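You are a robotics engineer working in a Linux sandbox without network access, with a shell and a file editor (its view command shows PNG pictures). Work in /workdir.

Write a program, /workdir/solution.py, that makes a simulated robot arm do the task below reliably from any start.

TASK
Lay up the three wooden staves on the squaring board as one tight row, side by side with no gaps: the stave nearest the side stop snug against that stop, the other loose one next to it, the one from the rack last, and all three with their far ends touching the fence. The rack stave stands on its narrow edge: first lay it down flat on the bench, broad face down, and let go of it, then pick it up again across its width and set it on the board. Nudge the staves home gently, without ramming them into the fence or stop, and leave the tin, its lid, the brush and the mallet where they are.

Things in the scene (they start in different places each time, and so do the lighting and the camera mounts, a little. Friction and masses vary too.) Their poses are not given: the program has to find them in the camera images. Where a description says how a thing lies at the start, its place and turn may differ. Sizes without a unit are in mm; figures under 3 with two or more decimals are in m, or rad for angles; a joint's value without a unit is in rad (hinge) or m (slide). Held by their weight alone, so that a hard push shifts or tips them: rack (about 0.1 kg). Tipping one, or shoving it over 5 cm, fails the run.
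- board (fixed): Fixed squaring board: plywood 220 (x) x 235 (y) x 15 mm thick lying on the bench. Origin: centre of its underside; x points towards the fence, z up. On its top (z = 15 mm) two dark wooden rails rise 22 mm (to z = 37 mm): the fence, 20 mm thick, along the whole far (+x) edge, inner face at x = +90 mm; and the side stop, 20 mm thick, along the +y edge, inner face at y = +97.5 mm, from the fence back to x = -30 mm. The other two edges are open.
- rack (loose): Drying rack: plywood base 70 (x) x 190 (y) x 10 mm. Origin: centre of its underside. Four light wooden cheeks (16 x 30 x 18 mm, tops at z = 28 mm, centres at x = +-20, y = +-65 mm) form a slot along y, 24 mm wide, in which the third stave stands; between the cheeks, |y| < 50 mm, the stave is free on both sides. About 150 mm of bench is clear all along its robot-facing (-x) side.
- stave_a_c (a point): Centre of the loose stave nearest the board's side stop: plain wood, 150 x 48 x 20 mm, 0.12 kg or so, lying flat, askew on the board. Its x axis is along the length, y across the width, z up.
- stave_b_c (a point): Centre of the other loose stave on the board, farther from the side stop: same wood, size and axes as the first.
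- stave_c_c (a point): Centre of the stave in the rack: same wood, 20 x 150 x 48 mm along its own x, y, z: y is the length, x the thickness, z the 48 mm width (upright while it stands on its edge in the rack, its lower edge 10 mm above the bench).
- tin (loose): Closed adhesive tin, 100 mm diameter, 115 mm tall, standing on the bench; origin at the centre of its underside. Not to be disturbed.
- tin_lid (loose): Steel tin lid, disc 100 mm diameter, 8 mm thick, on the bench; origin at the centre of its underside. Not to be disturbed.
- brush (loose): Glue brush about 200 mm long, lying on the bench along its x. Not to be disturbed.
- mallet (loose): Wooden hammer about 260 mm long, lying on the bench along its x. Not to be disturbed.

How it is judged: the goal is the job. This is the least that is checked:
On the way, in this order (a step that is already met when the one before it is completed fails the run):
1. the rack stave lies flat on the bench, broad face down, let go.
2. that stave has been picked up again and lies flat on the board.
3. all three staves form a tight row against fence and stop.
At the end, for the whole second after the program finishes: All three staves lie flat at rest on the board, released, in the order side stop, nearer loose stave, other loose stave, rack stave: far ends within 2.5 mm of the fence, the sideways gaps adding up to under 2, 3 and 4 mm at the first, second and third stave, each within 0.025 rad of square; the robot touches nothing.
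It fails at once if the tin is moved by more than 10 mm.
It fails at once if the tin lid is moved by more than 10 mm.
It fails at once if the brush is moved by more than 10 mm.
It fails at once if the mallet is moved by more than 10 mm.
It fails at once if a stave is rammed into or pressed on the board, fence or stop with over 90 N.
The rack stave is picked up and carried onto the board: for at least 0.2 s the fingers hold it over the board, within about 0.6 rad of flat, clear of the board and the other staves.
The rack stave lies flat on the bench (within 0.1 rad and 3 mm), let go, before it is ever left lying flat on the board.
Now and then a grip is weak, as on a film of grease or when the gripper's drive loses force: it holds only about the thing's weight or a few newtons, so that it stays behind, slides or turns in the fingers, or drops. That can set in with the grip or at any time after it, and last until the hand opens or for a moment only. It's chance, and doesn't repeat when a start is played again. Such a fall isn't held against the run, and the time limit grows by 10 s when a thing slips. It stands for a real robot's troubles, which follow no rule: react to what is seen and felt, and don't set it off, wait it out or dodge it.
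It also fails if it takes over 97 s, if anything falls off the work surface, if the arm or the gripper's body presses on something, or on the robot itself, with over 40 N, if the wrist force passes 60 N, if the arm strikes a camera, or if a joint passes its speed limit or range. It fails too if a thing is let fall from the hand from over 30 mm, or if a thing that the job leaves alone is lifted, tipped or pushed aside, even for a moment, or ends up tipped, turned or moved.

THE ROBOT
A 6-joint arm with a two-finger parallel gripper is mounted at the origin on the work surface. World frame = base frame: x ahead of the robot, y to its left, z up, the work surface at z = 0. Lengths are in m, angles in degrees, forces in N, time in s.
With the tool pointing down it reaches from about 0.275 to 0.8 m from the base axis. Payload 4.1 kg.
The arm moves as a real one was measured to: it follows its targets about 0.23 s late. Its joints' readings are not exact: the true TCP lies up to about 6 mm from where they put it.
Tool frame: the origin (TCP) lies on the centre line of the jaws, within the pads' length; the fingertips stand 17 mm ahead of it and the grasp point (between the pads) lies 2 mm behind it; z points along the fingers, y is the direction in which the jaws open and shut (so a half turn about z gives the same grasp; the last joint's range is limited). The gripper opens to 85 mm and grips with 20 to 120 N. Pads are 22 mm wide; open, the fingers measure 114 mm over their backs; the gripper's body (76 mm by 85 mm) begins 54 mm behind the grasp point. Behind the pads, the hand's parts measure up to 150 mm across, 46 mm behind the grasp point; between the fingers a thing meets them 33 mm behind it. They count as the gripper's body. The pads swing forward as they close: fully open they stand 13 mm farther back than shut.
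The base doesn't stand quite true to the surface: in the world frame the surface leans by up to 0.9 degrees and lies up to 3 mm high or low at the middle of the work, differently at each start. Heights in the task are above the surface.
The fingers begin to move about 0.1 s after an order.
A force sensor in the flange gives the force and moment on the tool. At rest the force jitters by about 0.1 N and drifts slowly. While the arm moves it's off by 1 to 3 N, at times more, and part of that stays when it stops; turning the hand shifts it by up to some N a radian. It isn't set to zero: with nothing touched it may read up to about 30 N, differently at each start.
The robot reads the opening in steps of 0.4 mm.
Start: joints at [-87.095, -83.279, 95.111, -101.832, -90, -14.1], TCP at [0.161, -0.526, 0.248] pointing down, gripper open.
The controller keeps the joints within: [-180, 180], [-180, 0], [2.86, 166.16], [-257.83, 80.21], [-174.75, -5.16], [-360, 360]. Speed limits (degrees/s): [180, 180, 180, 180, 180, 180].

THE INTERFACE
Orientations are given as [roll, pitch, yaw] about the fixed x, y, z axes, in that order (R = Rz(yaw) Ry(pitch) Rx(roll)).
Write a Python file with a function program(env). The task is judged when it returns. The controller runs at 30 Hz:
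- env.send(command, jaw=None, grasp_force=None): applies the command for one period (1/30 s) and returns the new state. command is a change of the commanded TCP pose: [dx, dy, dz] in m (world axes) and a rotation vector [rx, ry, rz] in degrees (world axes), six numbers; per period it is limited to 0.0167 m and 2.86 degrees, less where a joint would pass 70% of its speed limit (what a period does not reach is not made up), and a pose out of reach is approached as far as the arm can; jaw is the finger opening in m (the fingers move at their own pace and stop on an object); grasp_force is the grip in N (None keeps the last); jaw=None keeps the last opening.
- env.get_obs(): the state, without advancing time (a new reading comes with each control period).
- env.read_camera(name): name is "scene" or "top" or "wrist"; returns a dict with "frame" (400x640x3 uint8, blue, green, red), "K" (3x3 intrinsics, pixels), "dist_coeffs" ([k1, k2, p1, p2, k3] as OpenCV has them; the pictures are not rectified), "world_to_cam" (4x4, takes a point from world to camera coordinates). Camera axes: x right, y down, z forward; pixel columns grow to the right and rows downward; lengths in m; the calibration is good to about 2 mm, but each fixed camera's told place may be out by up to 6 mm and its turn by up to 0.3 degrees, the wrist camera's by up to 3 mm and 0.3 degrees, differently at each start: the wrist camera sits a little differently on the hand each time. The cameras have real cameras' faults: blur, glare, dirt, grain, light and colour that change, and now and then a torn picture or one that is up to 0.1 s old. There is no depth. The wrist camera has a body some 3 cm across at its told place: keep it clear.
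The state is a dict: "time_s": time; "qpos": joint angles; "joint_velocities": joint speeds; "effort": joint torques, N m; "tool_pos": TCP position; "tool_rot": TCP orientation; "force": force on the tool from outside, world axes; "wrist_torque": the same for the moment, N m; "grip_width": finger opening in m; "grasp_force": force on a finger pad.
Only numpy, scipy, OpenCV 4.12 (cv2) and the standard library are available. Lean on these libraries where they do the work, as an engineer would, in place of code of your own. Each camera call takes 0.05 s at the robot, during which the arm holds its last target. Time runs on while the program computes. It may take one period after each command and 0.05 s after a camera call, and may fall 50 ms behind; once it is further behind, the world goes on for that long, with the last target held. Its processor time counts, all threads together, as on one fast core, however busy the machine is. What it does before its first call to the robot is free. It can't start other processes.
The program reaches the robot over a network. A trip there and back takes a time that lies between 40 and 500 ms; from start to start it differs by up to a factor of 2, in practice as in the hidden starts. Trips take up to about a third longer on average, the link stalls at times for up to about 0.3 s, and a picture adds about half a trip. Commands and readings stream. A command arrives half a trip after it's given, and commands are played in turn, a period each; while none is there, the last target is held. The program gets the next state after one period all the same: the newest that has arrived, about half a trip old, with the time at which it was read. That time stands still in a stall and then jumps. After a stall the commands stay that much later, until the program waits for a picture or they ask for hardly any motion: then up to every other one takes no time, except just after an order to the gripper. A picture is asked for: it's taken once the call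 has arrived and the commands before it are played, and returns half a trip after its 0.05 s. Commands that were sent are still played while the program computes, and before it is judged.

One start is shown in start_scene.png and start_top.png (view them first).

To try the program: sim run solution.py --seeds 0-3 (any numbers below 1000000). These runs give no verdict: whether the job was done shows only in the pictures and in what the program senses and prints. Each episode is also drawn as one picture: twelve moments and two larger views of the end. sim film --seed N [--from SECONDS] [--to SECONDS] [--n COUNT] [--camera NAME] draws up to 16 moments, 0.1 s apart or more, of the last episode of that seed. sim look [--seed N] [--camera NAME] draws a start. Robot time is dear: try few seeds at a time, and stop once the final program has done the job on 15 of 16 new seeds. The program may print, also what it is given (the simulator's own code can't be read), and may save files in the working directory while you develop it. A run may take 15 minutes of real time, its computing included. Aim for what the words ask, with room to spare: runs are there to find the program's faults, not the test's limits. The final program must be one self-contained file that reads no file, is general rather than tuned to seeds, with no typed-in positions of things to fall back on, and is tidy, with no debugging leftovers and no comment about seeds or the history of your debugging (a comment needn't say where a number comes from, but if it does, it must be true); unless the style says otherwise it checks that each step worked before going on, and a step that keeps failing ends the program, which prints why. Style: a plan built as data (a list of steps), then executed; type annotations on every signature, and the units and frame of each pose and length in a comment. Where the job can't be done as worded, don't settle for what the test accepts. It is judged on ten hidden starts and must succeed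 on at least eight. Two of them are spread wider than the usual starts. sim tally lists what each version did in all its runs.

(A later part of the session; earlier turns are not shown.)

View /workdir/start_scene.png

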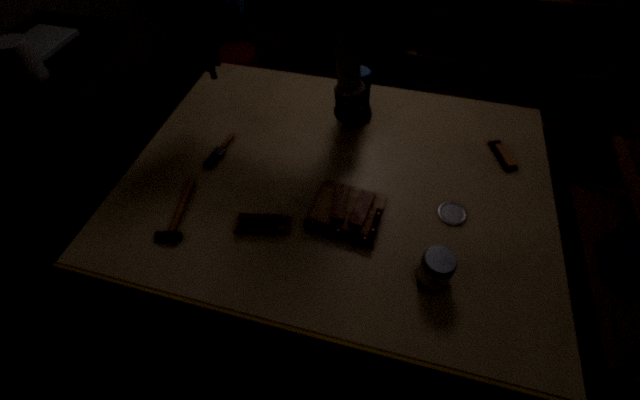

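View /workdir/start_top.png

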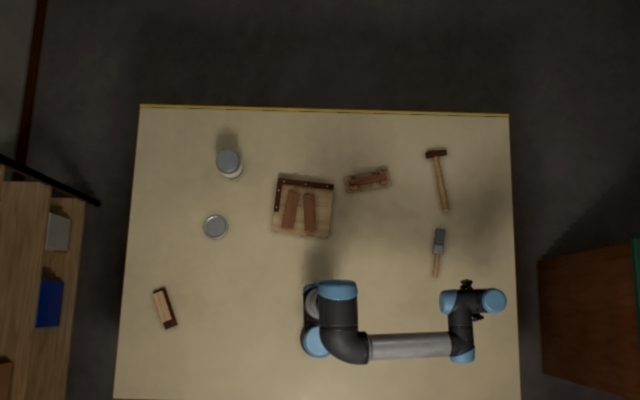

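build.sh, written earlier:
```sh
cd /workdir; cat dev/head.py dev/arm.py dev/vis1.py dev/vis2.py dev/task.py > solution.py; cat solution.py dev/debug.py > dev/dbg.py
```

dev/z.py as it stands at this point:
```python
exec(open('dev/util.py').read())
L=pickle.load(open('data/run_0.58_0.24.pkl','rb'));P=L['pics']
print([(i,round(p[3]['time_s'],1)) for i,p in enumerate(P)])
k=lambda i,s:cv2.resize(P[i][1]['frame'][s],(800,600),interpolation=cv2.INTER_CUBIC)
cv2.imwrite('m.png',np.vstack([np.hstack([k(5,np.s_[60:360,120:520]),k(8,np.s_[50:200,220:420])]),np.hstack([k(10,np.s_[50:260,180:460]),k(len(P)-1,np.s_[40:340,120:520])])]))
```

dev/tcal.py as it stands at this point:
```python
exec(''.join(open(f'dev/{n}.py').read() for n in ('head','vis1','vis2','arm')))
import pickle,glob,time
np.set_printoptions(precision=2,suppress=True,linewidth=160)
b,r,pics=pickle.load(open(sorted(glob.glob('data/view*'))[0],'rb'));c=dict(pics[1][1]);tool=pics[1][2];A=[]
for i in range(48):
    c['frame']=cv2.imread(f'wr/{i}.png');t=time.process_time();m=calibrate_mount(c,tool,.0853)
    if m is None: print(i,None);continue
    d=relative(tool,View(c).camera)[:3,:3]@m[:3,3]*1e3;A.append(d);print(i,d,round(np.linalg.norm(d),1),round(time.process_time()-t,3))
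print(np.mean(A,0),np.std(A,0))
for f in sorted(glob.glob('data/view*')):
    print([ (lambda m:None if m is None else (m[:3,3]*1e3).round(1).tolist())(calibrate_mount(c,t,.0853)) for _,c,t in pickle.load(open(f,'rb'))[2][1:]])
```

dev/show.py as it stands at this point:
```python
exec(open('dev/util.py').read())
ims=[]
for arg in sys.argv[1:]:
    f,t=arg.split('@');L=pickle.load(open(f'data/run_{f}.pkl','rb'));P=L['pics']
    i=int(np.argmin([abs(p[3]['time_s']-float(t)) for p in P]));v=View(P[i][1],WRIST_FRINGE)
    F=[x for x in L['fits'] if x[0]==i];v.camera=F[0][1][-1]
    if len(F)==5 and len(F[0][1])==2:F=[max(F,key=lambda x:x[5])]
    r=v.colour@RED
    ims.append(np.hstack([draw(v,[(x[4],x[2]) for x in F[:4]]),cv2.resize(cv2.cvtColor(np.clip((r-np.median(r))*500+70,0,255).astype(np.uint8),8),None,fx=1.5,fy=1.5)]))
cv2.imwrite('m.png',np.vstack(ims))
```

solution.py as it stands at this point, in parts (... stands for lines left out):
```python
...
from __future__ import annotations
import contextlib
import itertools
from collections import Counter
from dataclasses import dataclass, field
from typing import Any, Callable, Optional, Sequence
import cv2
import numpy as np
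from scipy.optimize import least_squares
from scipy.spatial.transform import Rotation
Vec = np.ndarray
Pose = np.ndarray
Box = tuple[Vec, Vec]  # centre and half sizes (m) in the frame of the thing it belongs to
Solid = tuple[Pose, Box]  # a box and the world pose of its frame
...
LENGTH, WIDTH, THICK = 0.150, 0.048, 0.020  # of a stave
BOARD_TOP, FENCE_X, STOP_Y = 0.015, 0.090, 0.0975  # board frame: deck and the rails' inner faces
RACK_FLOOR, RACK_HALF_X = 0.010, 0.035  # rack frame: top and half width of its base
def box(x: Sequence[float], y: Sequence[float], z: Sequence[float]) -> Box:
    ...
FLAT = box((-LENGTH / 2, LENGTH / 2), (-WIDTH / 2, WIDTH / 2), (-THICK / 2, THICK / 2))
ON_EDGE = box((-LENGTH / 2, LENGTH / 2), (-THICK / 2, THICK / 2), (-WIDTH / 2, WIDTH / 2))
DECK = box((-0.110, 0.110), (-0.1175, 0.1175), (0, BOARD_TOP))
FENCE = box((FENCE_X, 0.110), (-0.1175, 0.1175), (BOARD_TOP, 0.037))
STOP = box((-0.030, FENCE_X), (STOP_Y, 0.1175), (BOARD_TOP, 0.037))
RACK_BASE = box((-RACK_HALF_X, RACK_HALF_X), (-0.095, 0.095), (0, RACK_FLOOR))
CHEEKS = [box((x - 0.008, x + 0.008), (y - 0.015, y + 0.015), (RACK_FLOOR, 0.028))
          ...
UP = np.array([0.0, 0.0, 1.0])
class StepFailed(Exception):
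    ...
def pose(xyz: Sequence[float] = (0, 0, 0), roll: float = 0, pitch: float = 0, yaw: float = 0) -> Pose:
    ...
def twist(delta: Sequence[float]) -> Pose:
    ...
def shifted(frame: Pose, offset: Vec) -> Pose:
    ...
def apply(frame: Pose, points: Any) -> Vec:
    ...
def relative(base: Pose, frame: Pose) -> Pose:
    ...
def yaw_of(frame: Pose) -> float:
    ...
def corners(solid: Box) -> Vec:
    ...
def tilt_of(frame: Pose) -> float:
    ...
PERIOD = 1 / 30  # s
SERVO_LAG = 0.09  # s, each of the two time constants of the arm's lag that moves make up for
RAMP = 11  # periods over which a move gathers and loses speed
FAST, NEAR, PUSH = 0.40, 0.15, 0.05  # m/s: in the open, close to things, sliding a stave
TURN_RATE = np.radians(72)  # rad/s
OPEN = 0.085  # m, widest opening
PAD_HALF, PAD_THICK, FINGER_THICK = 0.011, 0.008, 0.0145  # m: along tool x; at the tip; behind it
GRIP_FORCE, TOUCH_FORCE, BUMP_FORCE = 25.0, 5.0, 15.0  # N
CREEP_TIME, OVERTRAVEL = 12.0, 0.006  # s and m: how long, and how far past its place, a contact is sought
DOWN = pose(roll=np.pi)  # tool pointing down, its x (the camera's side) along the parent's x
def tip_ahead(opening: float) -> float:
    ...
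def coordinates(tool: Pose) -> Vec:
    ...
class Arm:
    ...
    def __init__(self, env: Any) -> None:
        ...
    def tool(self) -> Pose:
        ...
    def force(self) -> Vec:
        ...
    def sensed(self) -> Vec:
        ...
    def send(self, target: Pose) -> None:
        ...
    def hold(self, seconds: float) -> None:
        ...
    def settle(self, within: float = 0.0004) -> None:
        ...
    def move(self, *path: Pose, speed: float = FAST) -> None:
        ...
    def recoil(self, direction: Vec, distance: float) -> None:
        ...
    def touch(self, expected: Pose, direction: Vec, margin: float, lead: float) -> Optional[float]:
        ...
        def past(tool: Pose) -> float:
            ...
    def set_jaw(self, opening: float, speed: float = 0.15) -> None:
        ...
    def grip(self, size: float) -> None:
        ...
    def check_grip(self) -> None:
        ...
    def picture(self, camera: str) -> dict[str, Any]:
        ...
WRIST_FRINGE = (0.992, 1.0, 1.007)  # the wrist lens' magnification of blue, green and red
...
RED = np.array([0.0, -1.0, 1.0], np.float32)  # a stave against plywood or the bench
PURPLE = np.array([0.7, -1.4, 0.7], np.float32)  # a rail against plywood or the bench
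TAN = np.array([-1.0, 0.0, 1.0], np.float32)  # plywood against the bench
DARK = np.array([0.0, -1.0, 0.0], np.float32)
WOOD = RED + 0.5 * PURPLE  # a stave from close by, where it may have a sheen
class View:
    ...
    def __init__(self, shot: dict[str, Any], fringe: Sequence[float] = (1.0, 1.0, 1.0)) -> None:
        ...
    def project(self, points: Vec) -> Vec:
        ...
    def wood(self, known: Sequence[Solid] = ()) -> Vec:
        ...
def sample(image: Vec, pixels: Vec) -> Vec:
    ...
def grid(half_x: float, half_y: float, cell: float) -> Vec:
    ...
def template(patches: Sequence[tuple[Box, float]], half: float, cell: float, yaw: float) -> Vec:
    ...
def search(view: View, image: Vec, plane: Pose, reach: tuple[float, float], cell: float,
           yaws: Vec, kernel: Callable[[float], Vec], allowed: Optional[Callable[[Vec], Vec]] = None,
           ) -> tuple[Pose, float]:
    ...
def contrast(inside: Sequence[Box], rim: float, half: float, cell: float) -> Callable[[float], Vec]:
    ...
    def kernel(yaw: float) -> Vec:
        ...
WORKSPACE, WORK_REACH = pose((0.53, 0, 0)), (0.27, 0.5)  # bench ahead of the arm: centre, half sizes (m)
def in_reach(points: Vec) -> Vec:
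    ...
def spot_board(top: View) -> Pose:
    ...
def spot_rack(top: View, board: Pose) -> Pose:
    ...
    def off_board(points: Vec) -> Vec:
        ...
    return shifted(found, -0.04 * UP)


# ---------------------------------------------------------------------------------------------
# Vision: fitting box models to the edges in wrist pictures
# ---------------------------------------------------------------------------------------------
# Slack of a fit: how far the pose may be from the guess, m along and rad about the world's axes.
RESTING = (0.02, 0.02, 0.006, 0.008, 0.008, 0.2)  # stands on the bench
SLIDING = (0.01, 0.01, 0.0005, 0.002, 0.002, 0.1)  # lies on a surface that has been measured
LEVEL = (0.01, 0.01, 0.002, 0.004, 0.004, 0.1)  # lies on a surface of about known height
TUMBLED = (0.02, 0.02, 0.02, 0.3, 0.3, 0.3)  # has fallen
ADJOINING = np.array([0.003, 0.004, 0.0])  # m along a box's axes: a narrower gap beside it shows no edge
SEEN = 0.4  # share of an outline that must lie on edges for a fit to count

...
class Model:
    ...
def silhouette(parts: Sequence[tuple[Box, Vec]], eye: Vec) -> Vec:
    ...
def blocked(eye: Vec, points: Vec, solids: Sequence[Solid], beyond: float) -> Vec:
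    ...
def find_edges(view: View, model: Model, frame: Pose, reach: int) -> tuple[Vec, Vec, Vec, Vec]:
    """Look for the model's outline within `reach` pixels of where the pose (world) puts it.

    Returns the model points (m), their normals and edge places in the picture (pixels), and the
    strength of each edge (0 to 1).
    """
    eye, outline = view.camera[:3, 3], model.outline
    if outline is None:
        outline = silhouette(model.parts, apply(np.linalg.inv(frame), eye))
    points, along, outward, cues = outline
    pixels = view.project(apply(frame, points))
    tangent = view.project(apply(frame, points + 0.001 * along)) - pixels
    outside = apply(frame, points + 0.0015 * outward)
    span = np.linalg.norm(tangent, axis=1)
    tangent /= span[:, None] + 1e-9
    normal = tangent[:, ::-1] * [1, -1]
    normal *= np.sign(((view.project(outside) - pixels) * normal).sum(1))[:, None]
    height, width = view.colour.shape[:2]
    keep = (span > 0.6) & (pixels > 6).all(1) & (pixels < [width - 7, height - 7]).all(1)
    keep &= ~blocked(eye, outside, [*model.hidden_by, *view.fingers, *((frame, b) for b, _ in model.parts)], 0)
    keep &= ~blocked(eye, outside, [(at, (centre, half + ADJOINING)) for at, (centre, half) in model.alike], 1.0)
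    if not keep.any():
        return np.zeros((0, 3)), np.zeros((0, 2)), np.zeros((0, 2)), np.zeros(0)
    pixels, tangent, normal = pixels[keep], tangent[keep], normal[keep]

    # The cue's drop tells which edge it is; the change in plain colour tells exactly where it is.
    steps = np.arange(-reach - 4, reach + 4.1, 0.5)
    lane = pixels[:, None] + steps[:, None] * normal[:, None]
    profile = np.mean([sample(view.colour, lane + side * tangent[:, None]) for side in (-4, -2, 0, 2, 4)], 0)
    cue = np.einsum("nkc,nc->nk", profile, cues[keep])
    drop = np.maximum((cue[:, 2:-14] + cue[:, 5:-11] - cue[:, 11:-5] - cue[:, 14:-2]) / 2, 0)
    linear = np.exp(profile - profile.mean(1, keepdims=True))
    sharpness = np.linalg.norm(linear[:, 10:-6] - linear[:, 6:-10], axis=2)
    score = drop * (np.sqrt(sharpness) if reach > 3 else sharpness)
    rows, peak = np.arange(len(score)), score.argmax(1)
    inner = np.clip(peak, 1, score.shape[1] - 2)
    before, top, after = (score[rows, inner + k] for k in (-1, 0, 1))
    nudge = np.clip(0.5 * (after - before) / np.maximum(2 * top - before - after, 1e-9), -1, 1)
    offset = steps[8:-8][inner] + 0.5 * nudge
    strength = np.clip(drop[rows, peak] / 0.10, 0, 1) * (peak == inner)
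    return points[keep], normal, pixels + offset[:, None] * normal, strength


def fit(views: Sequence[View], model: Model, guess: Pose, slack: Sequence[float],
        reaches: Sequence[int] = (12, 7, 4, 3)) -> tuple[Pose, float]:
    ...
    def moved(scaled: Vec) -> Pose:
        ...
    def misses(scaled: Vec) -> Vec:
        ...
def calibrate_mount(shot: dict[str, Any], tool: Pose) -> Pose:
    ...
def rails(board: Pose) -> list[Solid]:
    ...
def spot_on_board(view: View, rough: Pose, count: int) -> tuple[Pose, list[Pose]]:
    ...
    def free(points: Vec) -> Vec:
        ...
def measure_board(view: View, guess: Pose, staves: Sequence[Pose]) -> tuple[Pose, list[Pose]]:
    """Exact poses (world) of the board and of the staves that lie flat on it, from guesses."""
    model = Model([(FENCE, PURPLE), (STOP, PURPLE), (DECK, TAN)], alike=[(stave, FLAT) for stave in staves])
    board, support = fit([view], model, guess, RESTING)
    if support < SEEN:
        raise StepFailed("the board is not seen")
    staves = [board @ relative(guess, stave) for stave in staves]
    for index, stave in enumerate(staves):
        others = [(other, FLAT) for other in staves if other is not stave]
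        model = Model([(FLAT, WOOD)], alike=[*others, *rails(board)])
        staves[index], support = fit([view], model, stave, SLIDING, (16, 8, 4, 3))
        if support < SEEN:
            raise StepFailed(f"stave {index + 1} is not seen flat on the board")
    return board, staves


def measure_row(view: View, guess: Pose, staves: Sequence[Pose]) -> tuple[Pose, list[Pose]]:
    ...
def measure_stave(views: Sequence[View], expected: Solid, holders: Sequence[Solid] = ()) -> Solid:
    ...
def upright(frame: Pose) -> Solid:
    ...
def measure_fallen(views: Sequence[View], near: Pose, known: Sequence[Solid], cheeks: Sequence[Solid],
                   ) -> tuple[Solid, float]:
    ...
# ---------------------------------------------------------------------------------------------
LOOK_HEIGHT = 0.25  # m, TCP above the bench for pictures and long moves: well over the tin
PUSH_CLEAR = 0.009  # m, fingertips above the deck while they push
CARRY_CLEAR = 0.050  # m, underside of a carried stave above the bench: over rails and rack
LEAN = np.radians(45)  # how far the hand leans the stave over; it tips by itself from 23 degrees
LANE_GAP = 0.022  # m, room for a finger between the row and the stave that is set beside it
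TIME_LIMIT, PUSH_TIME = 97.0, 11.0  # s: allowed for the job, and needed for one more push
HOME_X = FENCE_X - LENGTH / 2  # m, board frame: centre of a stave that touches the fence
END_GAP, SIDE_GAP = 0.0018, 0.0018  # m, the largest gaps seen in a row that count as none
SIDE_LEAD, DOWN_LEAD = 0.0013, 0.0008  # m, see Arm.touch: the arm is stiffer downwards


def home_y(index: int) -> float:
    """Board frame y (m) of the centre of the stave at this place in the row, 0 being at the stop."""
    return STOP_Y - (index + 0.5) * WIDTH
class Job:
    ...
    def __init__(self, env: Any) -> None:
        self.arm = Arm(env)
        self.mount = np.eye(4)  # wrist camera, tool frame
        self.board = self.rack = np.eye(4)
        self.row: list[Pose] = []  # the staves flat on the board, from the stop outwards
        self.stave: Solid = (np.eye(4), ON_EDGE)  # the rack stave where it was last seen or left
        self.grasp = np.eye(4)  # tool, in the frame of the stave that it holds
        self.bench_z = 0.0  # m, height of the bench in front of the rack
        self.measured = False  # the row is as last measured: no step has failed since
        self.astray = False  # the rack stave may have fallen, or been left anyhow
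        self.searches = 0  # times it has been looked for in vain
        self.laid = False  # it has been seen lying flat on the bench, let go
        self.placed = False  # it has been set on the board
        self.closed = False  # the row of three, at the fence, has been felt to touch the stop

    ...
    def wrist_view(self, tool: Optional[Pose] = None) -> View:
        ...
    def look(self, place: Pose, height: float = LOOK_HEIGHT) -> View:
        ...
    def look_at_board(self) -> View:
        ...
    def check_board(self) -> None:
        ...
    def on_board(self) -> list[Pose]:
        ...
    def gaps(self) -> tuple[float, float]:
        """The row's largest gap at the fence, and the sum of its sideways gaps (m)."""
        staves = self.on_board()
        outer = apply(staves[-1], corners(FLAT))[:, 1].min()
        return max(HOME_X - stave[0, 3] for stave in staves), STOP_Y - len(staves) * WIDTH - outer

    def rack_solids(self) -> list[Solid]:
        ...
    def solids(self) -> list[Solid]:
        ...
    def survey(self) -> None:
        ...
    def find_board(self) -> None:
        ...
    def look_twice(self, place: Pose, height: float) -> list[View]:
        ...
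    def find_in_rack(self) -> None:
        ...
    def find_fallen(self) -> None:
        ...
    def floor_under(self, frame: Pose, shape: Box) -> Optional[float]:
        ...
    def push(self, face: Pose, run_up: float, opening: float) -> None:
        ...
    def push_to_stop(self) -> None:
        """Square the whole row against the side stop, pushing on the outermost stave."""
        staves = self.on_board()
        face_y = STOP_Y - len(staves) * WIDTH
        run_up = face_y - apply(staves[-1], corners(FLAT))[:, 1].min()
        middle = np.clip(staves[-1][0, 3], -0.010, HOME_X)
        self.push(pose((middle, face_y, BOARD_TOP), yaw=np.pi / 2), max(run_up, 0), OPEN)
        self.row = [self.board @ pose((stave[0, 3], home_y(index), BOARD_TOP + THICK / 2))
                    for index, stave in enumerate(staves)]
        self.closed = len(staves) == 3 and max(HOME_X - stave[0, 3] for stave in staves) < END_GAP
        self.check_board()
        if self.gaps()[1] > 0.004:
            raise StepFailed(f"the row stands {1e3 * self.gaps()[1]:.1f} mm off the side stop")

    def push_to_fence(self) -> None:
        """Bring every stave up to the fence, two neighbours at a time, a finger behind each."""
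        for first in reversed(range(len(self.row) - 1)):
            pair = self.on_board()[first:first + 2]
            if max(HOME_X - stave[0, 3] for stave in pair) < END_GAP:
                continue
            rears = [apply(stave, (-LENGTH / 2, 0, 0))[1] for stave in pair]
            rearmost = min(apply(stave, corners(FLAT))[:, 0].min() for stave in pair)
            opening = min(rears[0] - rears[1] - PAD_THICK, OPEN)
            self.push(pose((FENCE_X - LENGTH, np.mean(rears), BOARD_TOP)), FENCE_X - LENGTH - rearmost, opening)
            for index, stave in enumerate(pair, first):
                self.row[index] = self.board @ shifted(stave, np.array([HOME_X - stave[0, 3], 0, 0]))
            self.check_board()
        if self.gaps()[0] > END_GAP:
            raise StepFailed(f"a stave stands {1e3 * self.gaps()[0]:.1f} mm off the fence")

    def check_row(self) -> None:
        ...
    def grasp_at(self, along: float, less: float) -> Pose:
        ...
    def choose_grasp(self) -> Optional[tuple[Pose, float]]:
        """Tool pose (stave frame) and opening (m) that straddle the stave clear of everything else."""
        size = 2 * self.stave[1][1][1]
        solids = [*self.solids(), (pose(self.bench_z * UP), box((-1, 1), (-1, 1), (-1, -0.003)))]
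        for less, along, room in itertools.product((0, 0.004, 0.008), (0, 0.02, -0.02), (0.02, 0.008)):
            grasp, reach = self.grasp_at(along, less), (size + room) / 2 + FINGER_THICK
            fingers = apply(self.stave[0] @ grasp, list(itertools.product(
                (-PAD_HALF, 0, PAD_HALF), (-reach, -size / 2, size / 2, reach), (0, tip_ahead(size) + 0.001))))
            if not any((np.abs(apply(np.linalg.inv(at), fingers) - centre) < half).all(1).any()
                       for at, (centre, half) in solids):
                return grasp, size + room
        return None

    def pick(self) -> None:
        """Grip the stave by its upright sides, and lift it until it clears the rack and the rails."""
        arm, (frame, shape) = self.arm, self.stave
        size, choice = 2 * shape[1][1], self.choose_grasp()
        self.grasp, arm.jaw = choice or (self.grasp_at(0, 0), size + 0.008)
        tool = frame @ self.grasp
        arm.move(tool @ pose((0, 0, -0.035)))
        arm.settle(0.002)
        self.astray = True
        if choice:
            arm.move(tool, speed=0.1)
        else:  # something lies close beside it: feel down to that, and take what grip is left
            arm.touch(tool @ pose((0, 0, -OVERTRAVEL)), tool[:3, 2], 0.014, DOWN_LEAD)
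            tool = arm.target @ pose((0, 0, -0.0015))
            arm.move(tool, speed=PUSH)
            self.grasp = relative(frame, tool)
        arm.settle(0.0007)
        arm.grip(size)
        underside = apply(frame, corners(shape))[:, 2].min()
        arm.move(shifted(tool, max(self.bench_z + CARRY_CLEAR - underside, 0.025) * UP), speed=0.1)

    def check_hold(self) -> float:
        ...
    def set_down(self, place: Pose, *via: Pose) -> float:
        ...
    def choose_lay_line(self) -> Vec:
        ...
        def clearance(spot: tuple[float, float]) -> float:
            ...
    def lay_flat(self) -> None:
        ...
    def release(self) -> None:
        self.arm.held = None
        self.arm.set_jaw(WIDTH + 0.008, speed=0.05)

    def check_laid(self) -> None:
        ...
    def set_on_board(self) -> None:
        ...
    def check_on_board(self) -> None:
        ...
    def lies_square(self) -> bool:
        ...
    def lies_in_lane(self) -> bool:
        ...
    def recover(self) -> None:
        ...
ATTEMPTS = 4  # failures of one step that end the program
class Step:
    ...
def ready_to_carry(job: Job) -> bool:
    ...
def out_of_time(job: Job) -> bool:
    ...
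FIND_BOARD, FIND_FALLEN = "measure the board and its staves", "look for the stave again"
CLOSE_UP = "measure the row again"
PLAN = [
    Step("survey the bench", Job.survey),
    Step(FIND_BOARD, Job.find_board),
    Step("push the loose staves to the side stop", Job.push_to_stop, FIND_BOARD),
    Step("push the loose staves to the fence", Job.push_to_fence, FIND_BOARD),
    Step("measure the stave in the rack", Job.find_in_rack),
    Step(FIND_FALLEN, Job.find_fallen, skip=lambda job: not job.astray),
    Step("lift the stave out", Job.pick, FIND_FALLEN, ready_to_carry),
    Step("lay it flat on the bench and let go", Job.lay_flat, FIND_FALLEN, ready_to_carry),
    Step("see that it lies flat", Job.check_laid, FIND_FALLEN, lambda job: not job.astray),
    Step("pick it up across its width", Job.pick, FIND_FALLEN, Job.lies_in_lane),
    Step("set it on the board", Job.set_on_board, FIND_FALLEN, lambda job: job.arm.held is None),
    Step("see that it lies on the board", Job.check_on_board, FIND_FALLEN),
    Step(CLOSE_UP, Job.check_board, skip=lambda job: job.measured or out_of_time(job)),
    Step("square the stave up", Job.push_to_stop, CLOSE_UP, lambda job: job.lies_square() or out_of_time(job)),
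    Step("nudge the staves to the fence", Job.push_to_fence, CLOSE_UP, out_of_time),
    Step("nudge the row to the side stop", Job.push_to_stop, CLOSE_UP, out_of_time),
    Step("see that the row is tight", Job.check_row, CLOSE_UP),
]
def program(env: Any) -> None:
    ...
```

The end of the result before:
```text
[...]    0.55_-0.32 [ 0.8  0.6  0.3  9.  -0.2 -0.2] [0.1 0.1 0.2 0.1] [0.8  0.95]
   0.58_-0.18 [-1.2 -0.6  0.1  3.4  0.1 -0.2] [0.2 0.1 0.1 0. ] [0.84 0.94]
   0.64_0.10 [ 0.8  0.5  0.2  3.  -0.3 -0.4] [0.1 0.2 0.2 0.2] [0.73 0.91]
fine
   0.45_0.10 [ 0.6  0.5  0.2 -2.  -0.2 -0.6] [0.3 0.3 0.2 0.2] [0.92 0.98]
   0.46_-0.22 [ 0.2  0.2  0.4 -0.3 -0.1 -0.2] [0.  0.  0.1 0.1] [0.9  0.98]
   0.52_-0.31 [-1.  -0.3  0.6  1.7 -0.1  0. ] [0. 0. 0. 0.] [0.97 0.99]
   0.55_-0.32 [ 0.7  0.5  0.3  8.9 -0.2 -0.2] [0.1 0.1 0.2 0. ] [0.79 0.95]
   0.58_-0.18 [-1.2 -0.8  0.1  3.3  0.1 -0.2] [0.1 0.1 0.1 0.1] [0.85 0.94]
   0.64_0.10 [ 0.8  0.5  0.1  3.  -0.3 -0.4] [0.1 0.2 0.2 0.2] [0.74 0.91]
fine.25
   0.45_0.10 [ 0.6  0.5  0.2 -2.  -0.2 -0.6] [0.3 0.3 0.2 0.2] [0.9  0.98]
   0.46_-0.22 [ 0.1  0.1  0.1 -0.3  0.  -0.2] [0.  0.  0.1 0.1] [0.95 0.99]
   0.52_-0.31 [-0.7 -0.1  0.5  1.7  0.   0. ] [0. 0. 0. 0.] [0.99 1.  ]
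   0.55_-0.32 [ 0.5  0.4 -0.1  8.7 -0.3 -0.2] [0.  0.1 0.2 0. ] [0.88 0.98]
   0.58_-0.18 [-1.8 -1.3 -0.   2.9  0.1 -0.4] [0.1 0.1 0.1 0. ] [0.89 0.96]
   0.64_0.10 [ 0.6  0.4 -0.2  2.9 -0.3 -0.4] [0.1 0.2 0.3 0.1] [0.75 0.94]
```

```bash
cd /workdir; cat > dev/tcal.py <<'E'
exec(open('dev/util.py').read())
b,r,pics=pickle.load(open(sorted(glob.glob('data/view*'))[0],'rb'));c=dict(pics[1][1]);tool=pics[1][2];A=[]
for i in range(48):
    c['frame']=cv2.imread(f'wr/{i}.png');A.append((calibrate_mount(c,tool)-relative(tool,View(c).camera))[:3,3]*1e3)
A=np.array(A);print(A.mean(0),A.std(0),np.linalg.norm(A,axis=1).max())
import os
if os.path.exists('data/cal.npy'): d=A-np.load('data/cal.npy');print('diff',d.mean(0),d.std(0),np.abs(d).max(0))
else: np.save('data/cal.npy',A)
E
python3 dev/tcal.py; python3 - <<'E'
exec(open('dev/ed.py').read())
between(V,"    # The cue's drop tells","\n\ndef fit(",'''    steps = np.arange(-reach - 4, reach + 4.1, 0.5)  # pixels along the normal
    lane = pixels[:, None] + steps[:, None] * normal[:, None]
    profile = np.mean([sample(view.colour, lane + side * tangent[:, None]) for side in (-4, -2, 0, 2, 4)], 0)
    cue = np.einsum("nkc,nc->nk", profile, cues[keep])
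    drop = np.maximum((cue[:, 2:-14] + cue[:, 5:-11] - cue[:, 11:-5] - cue[:, 14:-2]) / 2, 0)
    rows, peak = np.arange(len(drop)), drop.argmax(1)
    inner = np.clip(peak, 1, drop.shape[1] - 2)
    before, top, after = (drop[rows, inner + k] for k in (-1, 0, 1))
    nudge = np.clip(0.5 * (after - before) / np.maximum(2 * top - before - after, 1e-9), -1, 1)
    offset = steps[8:-8][inner] + 0.5 * nudge
    strength = np.clip(top / 0.10, 0, 1) * (peak == inner)
    return points[keep], normal, pixels + offset[:, None] * normal, strength
''')
rep(V,("board, support = fit([view], model, guess, RESTING)","board, support = fit([view], model, pose(guess[:3, 3], yaw=yaw_of(guess)), RESTING)"),
("RESTING = (0.02, 0.02, 0.006, 0.008, 0.008, 0.2)","RESTING = (0.02, 0.02, 0.006, 0.006, 0.006, 0.2)"))
rep(T,
("END_GAP, SIDE_GAP = 0.0018, 0.0018","END_GAP, SIDE_GAP = 0.0016, 0.0018"),
("        self.measured = False  #","        self.seen_home = HOME_X  # m, board frame: where a stave felt to touch the fence is seen\n        self.measured = False  #"),
("return max(HOME_X - stave[0, 3] for stave in staves), STOP_Y - len(staves) * WIDTH - outer","return self.end_gap(staves), STOP_Y - len(staves) * WIDTH - outer"),
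('''    def gaps(''','''    def end_gap(self, staves: Sequence[Pose]) -> float:
        """The largest gap (m) between the fence and these staves (board frame)."""
        return self.seen_home - min(stave[0, 3] for stave in staves)

    def gaps('''),
("max(HOME_X - stave[0, 3] for stave in staves) < END_GAP","self.end_gap(staves) < END_GAP"),
("max(HOME_X - stave[0, 3] for stave in pair) < END_GAP","self.end_gap(pair) < END_GAP"),
('''            self.check_board()
        if self.gaps()[0]''','''            self.check_board()
            seen = max(stave[0, 3] for stave in self.on_board()[first:first + 2])
            self.seen_home = float(np.clip(seen, HOME_X - 0.002, HOME_X + 0.001))
        if self.gaps()[0]'''),
("for less, along, room in itertools.product((0, 0.004, 0.008), (0, 0.02, -0.02), (0.02, 0.008)):","for room, less, along in itertools.product((ROOMY, SNUG), (0, 0.004, 0.008), (0, 0.02, -0.02)):"),
("HOME_X = FENCE_X","ROOMY, SNUG = 0.022, 0.008  # m by which the jaws open wider than the stave, with and without room\nHOME_X = FENCE_X"),
("WIDTH + 0.008, speed","WIDTH + SNUG, speed"),
("(self.grasp_at(0, 0), size + 0.008)","(self.grasp_at(0, 0), size + SNUG)"),
('''        if choice:
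            arm.move(tool, speed=0.1)
        else:  # something lies close beside it: feel down to that, and take what grip is left
            arm.touch(tool @ pose((0, 0, -OVERTRAVEL)), tool[:3, 2], 0.014, DOWN_LEAD)
''','''        roomy = arm.jaw > size + SNUG
        if roomy and tilt_of(frame) < 0.03:
            arm.move(tool, speed=0.1)
        else:  # it leans, or something lies close beside it: feel down, and take what grip there is
            arm.touch(tool @ pose((0, 0, -OVERTRAVEL)), tool[:3, 2], 0.001 if roomy else 0.014, DOWN_LEAD)
'''),
)
E
sh dev/build.sh; python3 dev/tcal.py
```

```text
[0.67 0.54 0.23] [1.35 1.12 1.29] 3.5907530244174697
[0.61 0.54 0.48] [1.36 1.12 1.29] 3.7660422326095273
diff [-0.07  0.01  0.26] [0.03 0.02 0.05] [0.12 0.04 0.35]
```

```bash
cd /workdir; cat solution.py dev/inject.py dev/debug.py > dev/inj.py; rm data/run*; sim run dev/inj.py --seeds 35 | grep -v drawn | cut -c1-150 | sed -n '1,2p;/INJ/,$p'; sim run dev/dbg.py --seeds 7,8,26,37,65,109 > log1.txt; cat > dev/sum.py <<'E'
import sys,re
for b in open(sys.argv[1]).read().split('seed ')[1:]:
    if 'drawn' in b.split('\n')[0]: continue
    L=b.split('\n');print(L[0][:90],re.search(r"\{.*\}",b).group(0))
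    su=[float(x) for m in re.findall(r"\[((?:[01]\.\d+(?:, )?)+)\] ",b) for x in m.split(', ')]
    print('   touch',re.findall(r"touch (\S+) \(",b),'min support',sorted(su)[:3],re.findall(r'run_(\S+).pkl',b))
    for l in L:
        if 'could not' in l or 'tight:' in l or 'Giving' in l or 'Error' in l or 'again' in l: print('  ',l.strip()[:170])
E
python3 dev/sum.py log1.txt
```

```text
seed 35: ran (82.62 s, 2.75 s of it while the program computed)
  peaks (forces smoothed over 0.04 s; joint_speed as a share of its limit): {'wrist_N': 55.87, 'joint_speed': 0.56}
    44.5 s: could not set it on the board: INJECTED.
    47.6 look for the stave again [0.9, 0.94, 0.93, 0.77, 0.29, 0.65] [532.2, -451.4, 17.6, 16.9, -0.2, 9.3] flat bench 3.0
    49.8 pick it up across its widt [] 
    49.8 s: could not pick it up across its width: the hand met an unexpected resistance.
    52.9 look for the stave again [0.9, 0.9, 0.98, 0.81, 0.5, 0.84] [532.9, -451.5, 14.5, 0.0, 0.0, 9.2] flat bench 3.0
        touch -6.1 (margin 14) 5.0s
    60.4 pick it up across its widt [] 
    60.4 s: could not pick it up across its width: the fingers closed to 40 mm, not on the stave.
    63.7 look for the stave again [0.86, 0.86, 0.87, 0.72, 0.41, 0.68] [533.9, -456.8, 13.9, 0.0, 0.0, 9.3] flat bench 3.0
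        touch -7.3 (margin 14) 4.5s
    70.6 pick it up across its widt [] 
    70.6 s: could not pick it up across its width: the fingers closed to 36 mm, not on the stave.
    74.0 look for the stave again [0.96, 0.96, 0.66, 0.96, 0.4, 0.95] [536.3, -463.9, 11.9, -0.0, -0.0, 7.6] flat bench 3.0
        touch -10.4 (margin 14) 3.2s
    80.5 pick it up across its widt [] 
    80.5 s: could not pick it up across its width: the fingers closed to 0 mm, not on the stave.
    Giving up after 4 attempts.
    /workdir/data/run_0.52_-0.31.pkl
1 run
7: ran (72.1 s, 1.23 s of it while the program computed) {'wrist_N': 17.75, 'joint_speed': 0.56}
   touch ['0.9', '1.2', '2.1', '-0.1', '0.8', '1.0'] min support [0.51, 0.67, 0.86] ['0.58_-0.18']
   The row is tight: gaps seen 0.7 mm at the fence, 1.3 mm sideways.
8: ran (71.18 s, 1.23 s of it while the program computed) {'wrist_N': 17.11, 'joint_speed': 0.56}
   touch ['1.5', '-0.1', '1.6', '3.5', '0.0', '1.3'] min support [0.78, 0.8, 0.91] ['0.53_0.19']
   The row is tight: gaps seen 0.2 mm at the fence, 0.1 mm sideways.
26: ran (66.98 s, 1.8 s of it while the program computed) {'wrist_N': 13.74, 'joint_speed': 0.56}
   touch ['0.3', '0.2', '0.2', '-0.2', '0.6', '0.2'] min support [0.28, 0.28, 0.76] ['0.63_0.10']
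   The row is tight: gaps seen 0.5 mm at the fence, 0.3 mm sideways.
37: ran (70.98 s, 1.24 s of it while the program computed) {'wrist_N': 15.36, 'joint_speed': 0.5}
   touch ['2.3', '-0.4', '4.8', '-4.5', '-0.7', '2.1'] min support [0.81, 0.9, 0.91] ['0.51_-0.30']
   The row is tight: gaps seen 0.4 mm at the fence, -0.2 mm sideways.
65: ran (68.16 s, 1.23 s of it while the program computed) {'wrist_N': 15.67, 'joint_speed': 0.51}
   touch ['1.7', '-0.9', '1.4', '-0.6', '-1.2', '1.6'] min support [0.8, 0.8, 0.84] ['0.62_-0.15']
   The row is tight: gaps seen 0.1 mm at the fence, -0.1 mm sideways.
109: ran (67.57 s, 1.23 s of it while the program computed) {'wrist_N': 15.84, 'joint_speed': 0.54}
   touch ['2.1', '-1.1', '2.4', '-0.7', '-0.6', '2.0'] min support [0.67, 0.7, 0.78] ['0.65_-0.14']
   The row is tight: gaps seen 0.2 mm at the fence, -0.5 mm sideways.
```

```bash
cd /workdir; grep -A28 -E "^seed (37|26):" log1.txt | cut -c1-140 | grep -v nudge; python3 dev/show.py 0.51_-0.30@24.5 0.51_-0.30@40 0.63_0.10@13.5
```

View /workdir/m.png

```text
seed 26: ran (66.98 s, 1.8 s of it while the program computed)
  peaks (forces smoothed over 0.04 s; joint_speed as a share of its limit): {'wrist_N': 13.74, 'joint_speed': 0.56}
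  printed:
    0.3 survey the bench [1.0] 
    3.2 measure the board and its  [0.79, 0.97, 0.94] [630.3, 102.9, 1.1, -0.1, -0.1, 5.3] [[-19.3, 52.7, 7.4], [-20.3, -59.9, 14.9]]
        touch 0.3 (margin 4) 4.6s
    13.8 push the loose staves to t [0.78, 0.79, 0.9] [34.7  0. ] z0.7 [[-19.7, 73.7, 0.2], [-12.5, 25.6, -0.0]]
        touch 0.2 (margin 4) 3.0s
    21.2 push the loose staves to t [0.78, 0.94, 1.0] [0.1 0.2] z0.7 [[15.5, 73.7, -0.2], [15.4, 25.6, -0.2]]
    24.2 measure the stave in the r [0.85] [551.2, -257.2, 35.6, -0.1, 0.0, 88.0] edge bench 1.6
    27.6 lift the stave out [] 
        inhand [1.6, -0.0, -2.0, -0.0, 1.3, -0.1]
        touch 0.2 (margin 5) 3.4s
    34.5 lay it flat on the bench a [1.0] 
    37.7 see that it lies flat [0.84] [443.0, -253.8, 11.5, -0.0, 0.1, 88.3] flat bench 1.5
    41.0 pick it up across its widt [] 
        inhand [1.7, -0.0, 0.1, -0.0, 1.5, -0.0]
        touch -0.2 (margin 5) 3.4s
    46.8 set it on the board [0.97] 
    48.8 see that it lies on the bo [0.77, 0.28, 0.78, 1.0, 1.0, 0.88] [10.9 22.6] z0.6 [[15.8, 72.6, -0.9], [15.8, 25.5, -0.1], [4.6, -44.9
        touch 0.6 (margin 4) 2.7s
        touch 0.2 (margin 4) 2.9s
    The row is tight: gaps seen 0.5 mm at the fence, 0.3 mm sideways.
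    65.5 see that the row is tight [] 
    /workdir/data/run_0.63_0.10.pkl
seed 37: ran (70.98 s, 1.24 s of it while the program computed)
  peaks (forces smoothed over 0.04 s; joint_speed as a share of its limit): {'wrist_N': 15.36, 'joint_speed': 0.5}
  printed:
    0.3 survey the bench [1.0] 
    2.5 measure the board and its  [0.95, 0.9, 1.0] [514.9, -297.1, 6.4, -0.2, 0.0, 5.3] [[-20.0, 56.8, -3.8], [-19.9, -36.3, -4.4]]
        touch 2.3 (margin 4) 4.6s
    13.0 push the loose staves to t [0.92, 1.0, 1.0] [36.4 -0.3] z6.2 [[-20.3, 73.9, 0.0], [-21.4, 26.1, -0.2]]
        touch -0.4 (margin 4) 3.1s
    20.6 push the loose staves to t [0.98, 1.0, 1.0] [ 0.2 -0.4] z6.2 [[15.2, 73.2, -0.6], [15.4, 26.1, 0.1]]
    24.4 measure the stave in the r [0.81] [524.0, 67.6, 37.0, 0.0, -0.0, -116.7] edge bench 3.0
    27.6 lift the stave out [] 
        inhand [-2.4, 0.2, -3.4, -0.0, 1.6, 0.0]
        touch 4.8 (margin 8) 7.0s
    38.6 lay it flat on the bench a [0.97] 
    41.9 see that it lies flat [0.99] [430.7, 115.2, 9.1, 0.1, -0.1, -115.4] flat bench -0.9
    45.3 pick it up across its widt [] 
        inhand [-0.9, 0.3, -1.2, -0.0, -0.8, -0.1]
        touch -4.5 (margin 5) 1.9s
    51.2 set it on the board [0.91] 
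    53.1 see that it lies on the bo [0.99, 1.0, 1.0, 1.0] [11.7 24. ] z6.2 [[15.2, 73.3, -0.5], [15.4, 26.2, 0.1], [3.6, -46.4, -0.1]]
        touch -0.7 (margin 4) 2.5s
        touch 2.1 (margin 4) 3.6s
    The row is tight: gaps seen 0.4 mm at the fence, -0.2 mm sideways.
    69.5 see that the row is tight [] 
    /workdir/data/run_0.51_-0.30.pkl
seed 65: ran (68.16 s, 1.23 s of it while the program computed)
  peaks (forces smoothed over 0.04 s; joint_speed as a share of its limit): {'wrist_N': 15.67, 'joint_speed': 0.51}
Traceback (most recent call last):
  File "/workdir/dev/show.py", line 6, in <module>
    F=[x for x in L['fits'] if x[0]==i];v.camera=F[0][1][-1]
                                                 ~^^^
IndexError: list index out of range
```

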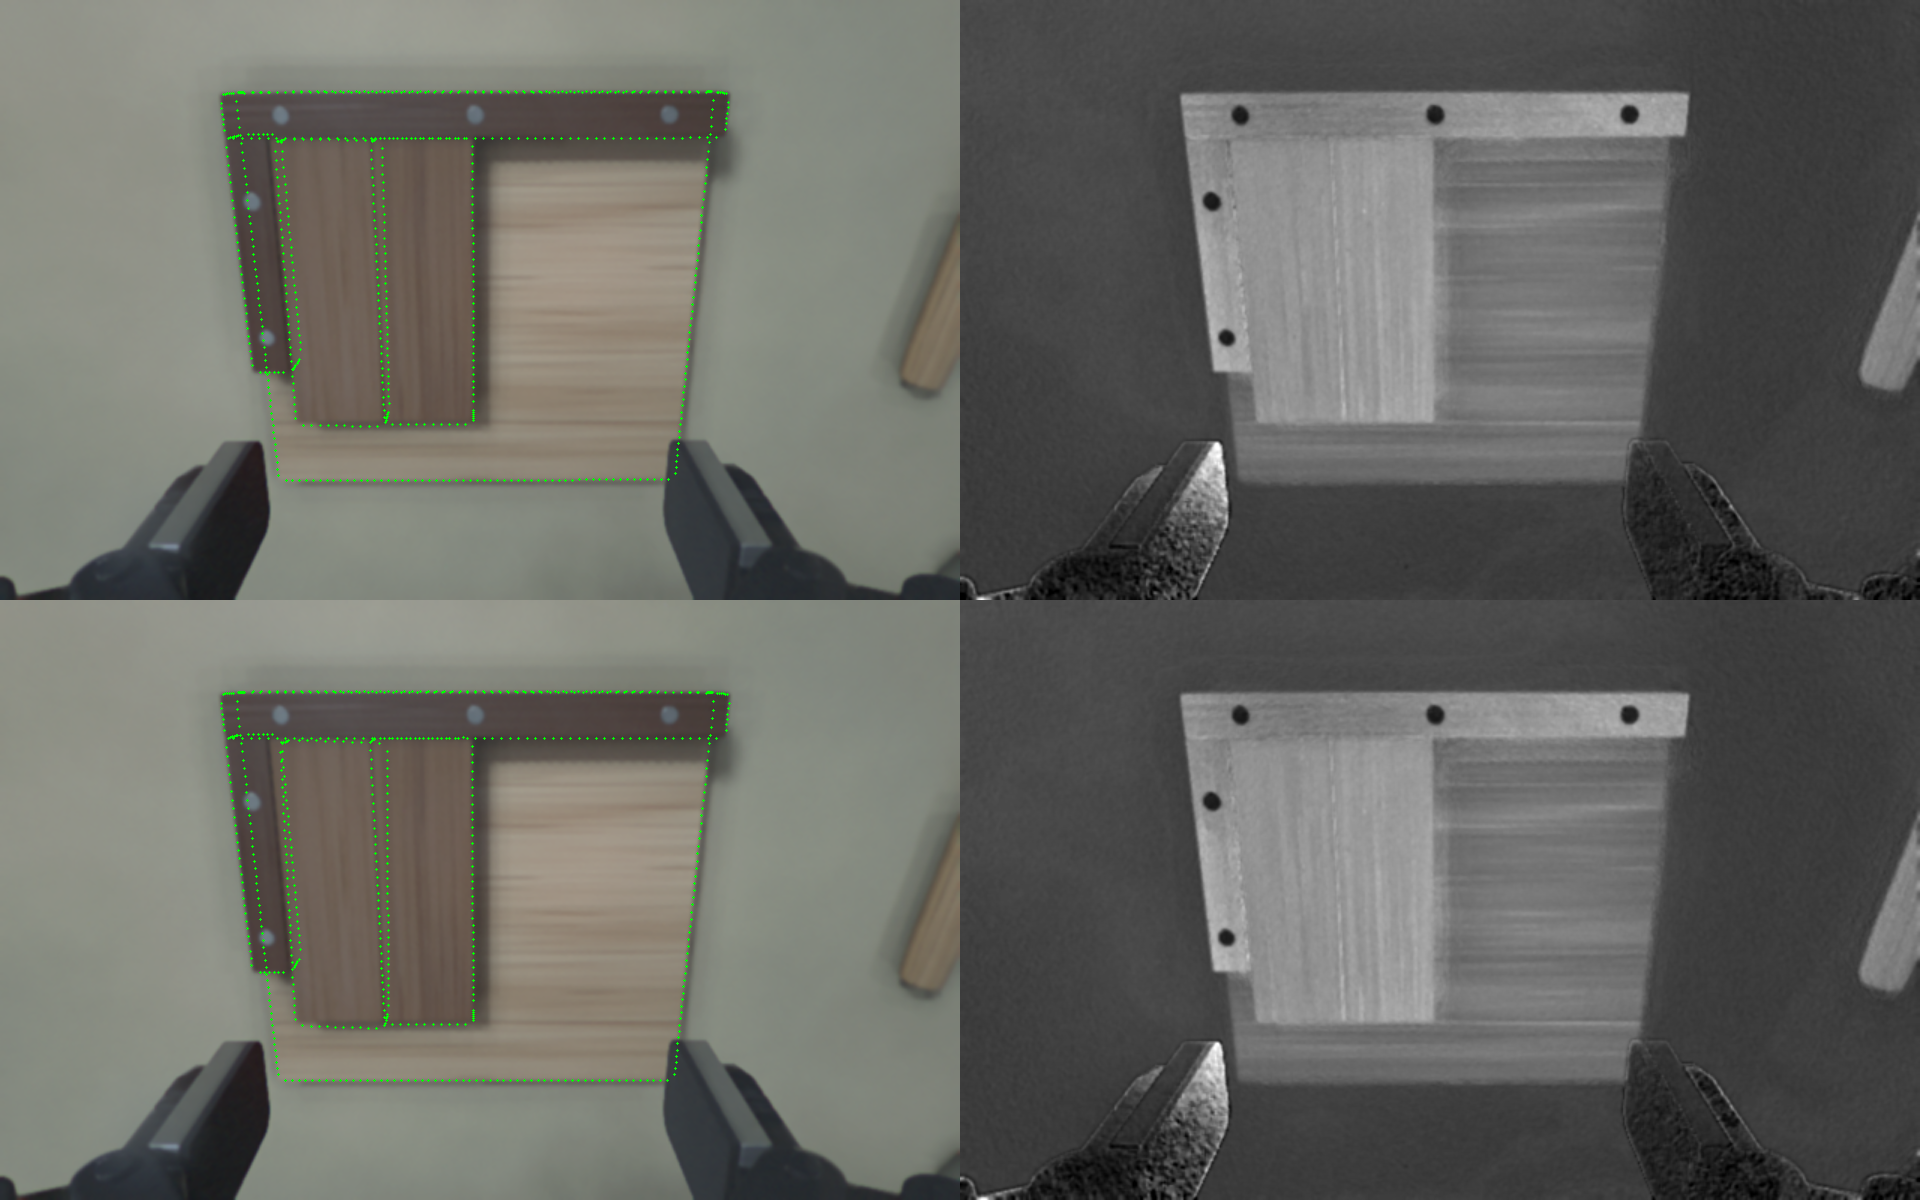

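```bash
cd /workdir; python3 - <<'E'
import pickle,numpy as np
np.set_printoptions(precision=1,suppress=True,linewidth=250)
L=pickle.load(open('data/run_0.51_-0.30.pkl','rb'));g=np.array(L['log'])
a,b,d,f=L['marks'][3]
w=g[a+10:b+2:3];print(np.c_[w[:,0],(w[:,6:7])*1e3,w[:,7:10]-f,w[:,10]*1e3,w[:,11]].T)
E
sed -i 's/for x in F\[:4\]/for x in F[:int(__import__("os").environ.get("N",4))]/' dev/show.py; N=2 python3 dev/show.py 0.63_0.10@48.8 0.58_-0.18@70.5
```

View /workdir/m.png

```text
[[49.3 49.4 49.5 49.6 49.6 49.7 49.9 50.  50.1 50.2 50.3 50.4 50.5 50.5 50.6 50.8 50.9]
 [63.9 60.2 55.3 50.6 48.  46.3 46.1 46.2 46.1 46.  45.8 45.7 45.6 45.6 45.6 45.7 45.9]
 [ 0.6  0.3  0.3  0.3  0.6  0.7  0.3  0.4  0.3  0.3  0.3  0.  -0.8 -1.2 -1.5  0.7  0.5]
 [ 0.4  0.5 -0.1  0.3 -0.   0.7  0.7  0.8  0.8  0.9  1.4  1.5  1.9  2.4  2.8  0.4 -0.2]
 [-0.  -0.4 -0.1 -0.9 -0.4  0.3  1.1  1.3  1.3  1.6  2.6  4.3  6.   7.8  9.2  3.1  1.7]
 [47.  47.  47.  47.  47.  47.  47.  47.  47.  47.  47.  47.  47.  47.  47.  47.  47. ]
 [33.3 33.3 33.3 33.3 33.3 33.4 33.5 33.5 33.5 33.5 33.7 33.9 34.1 34.3 34.4 33.8 33.6]]
```

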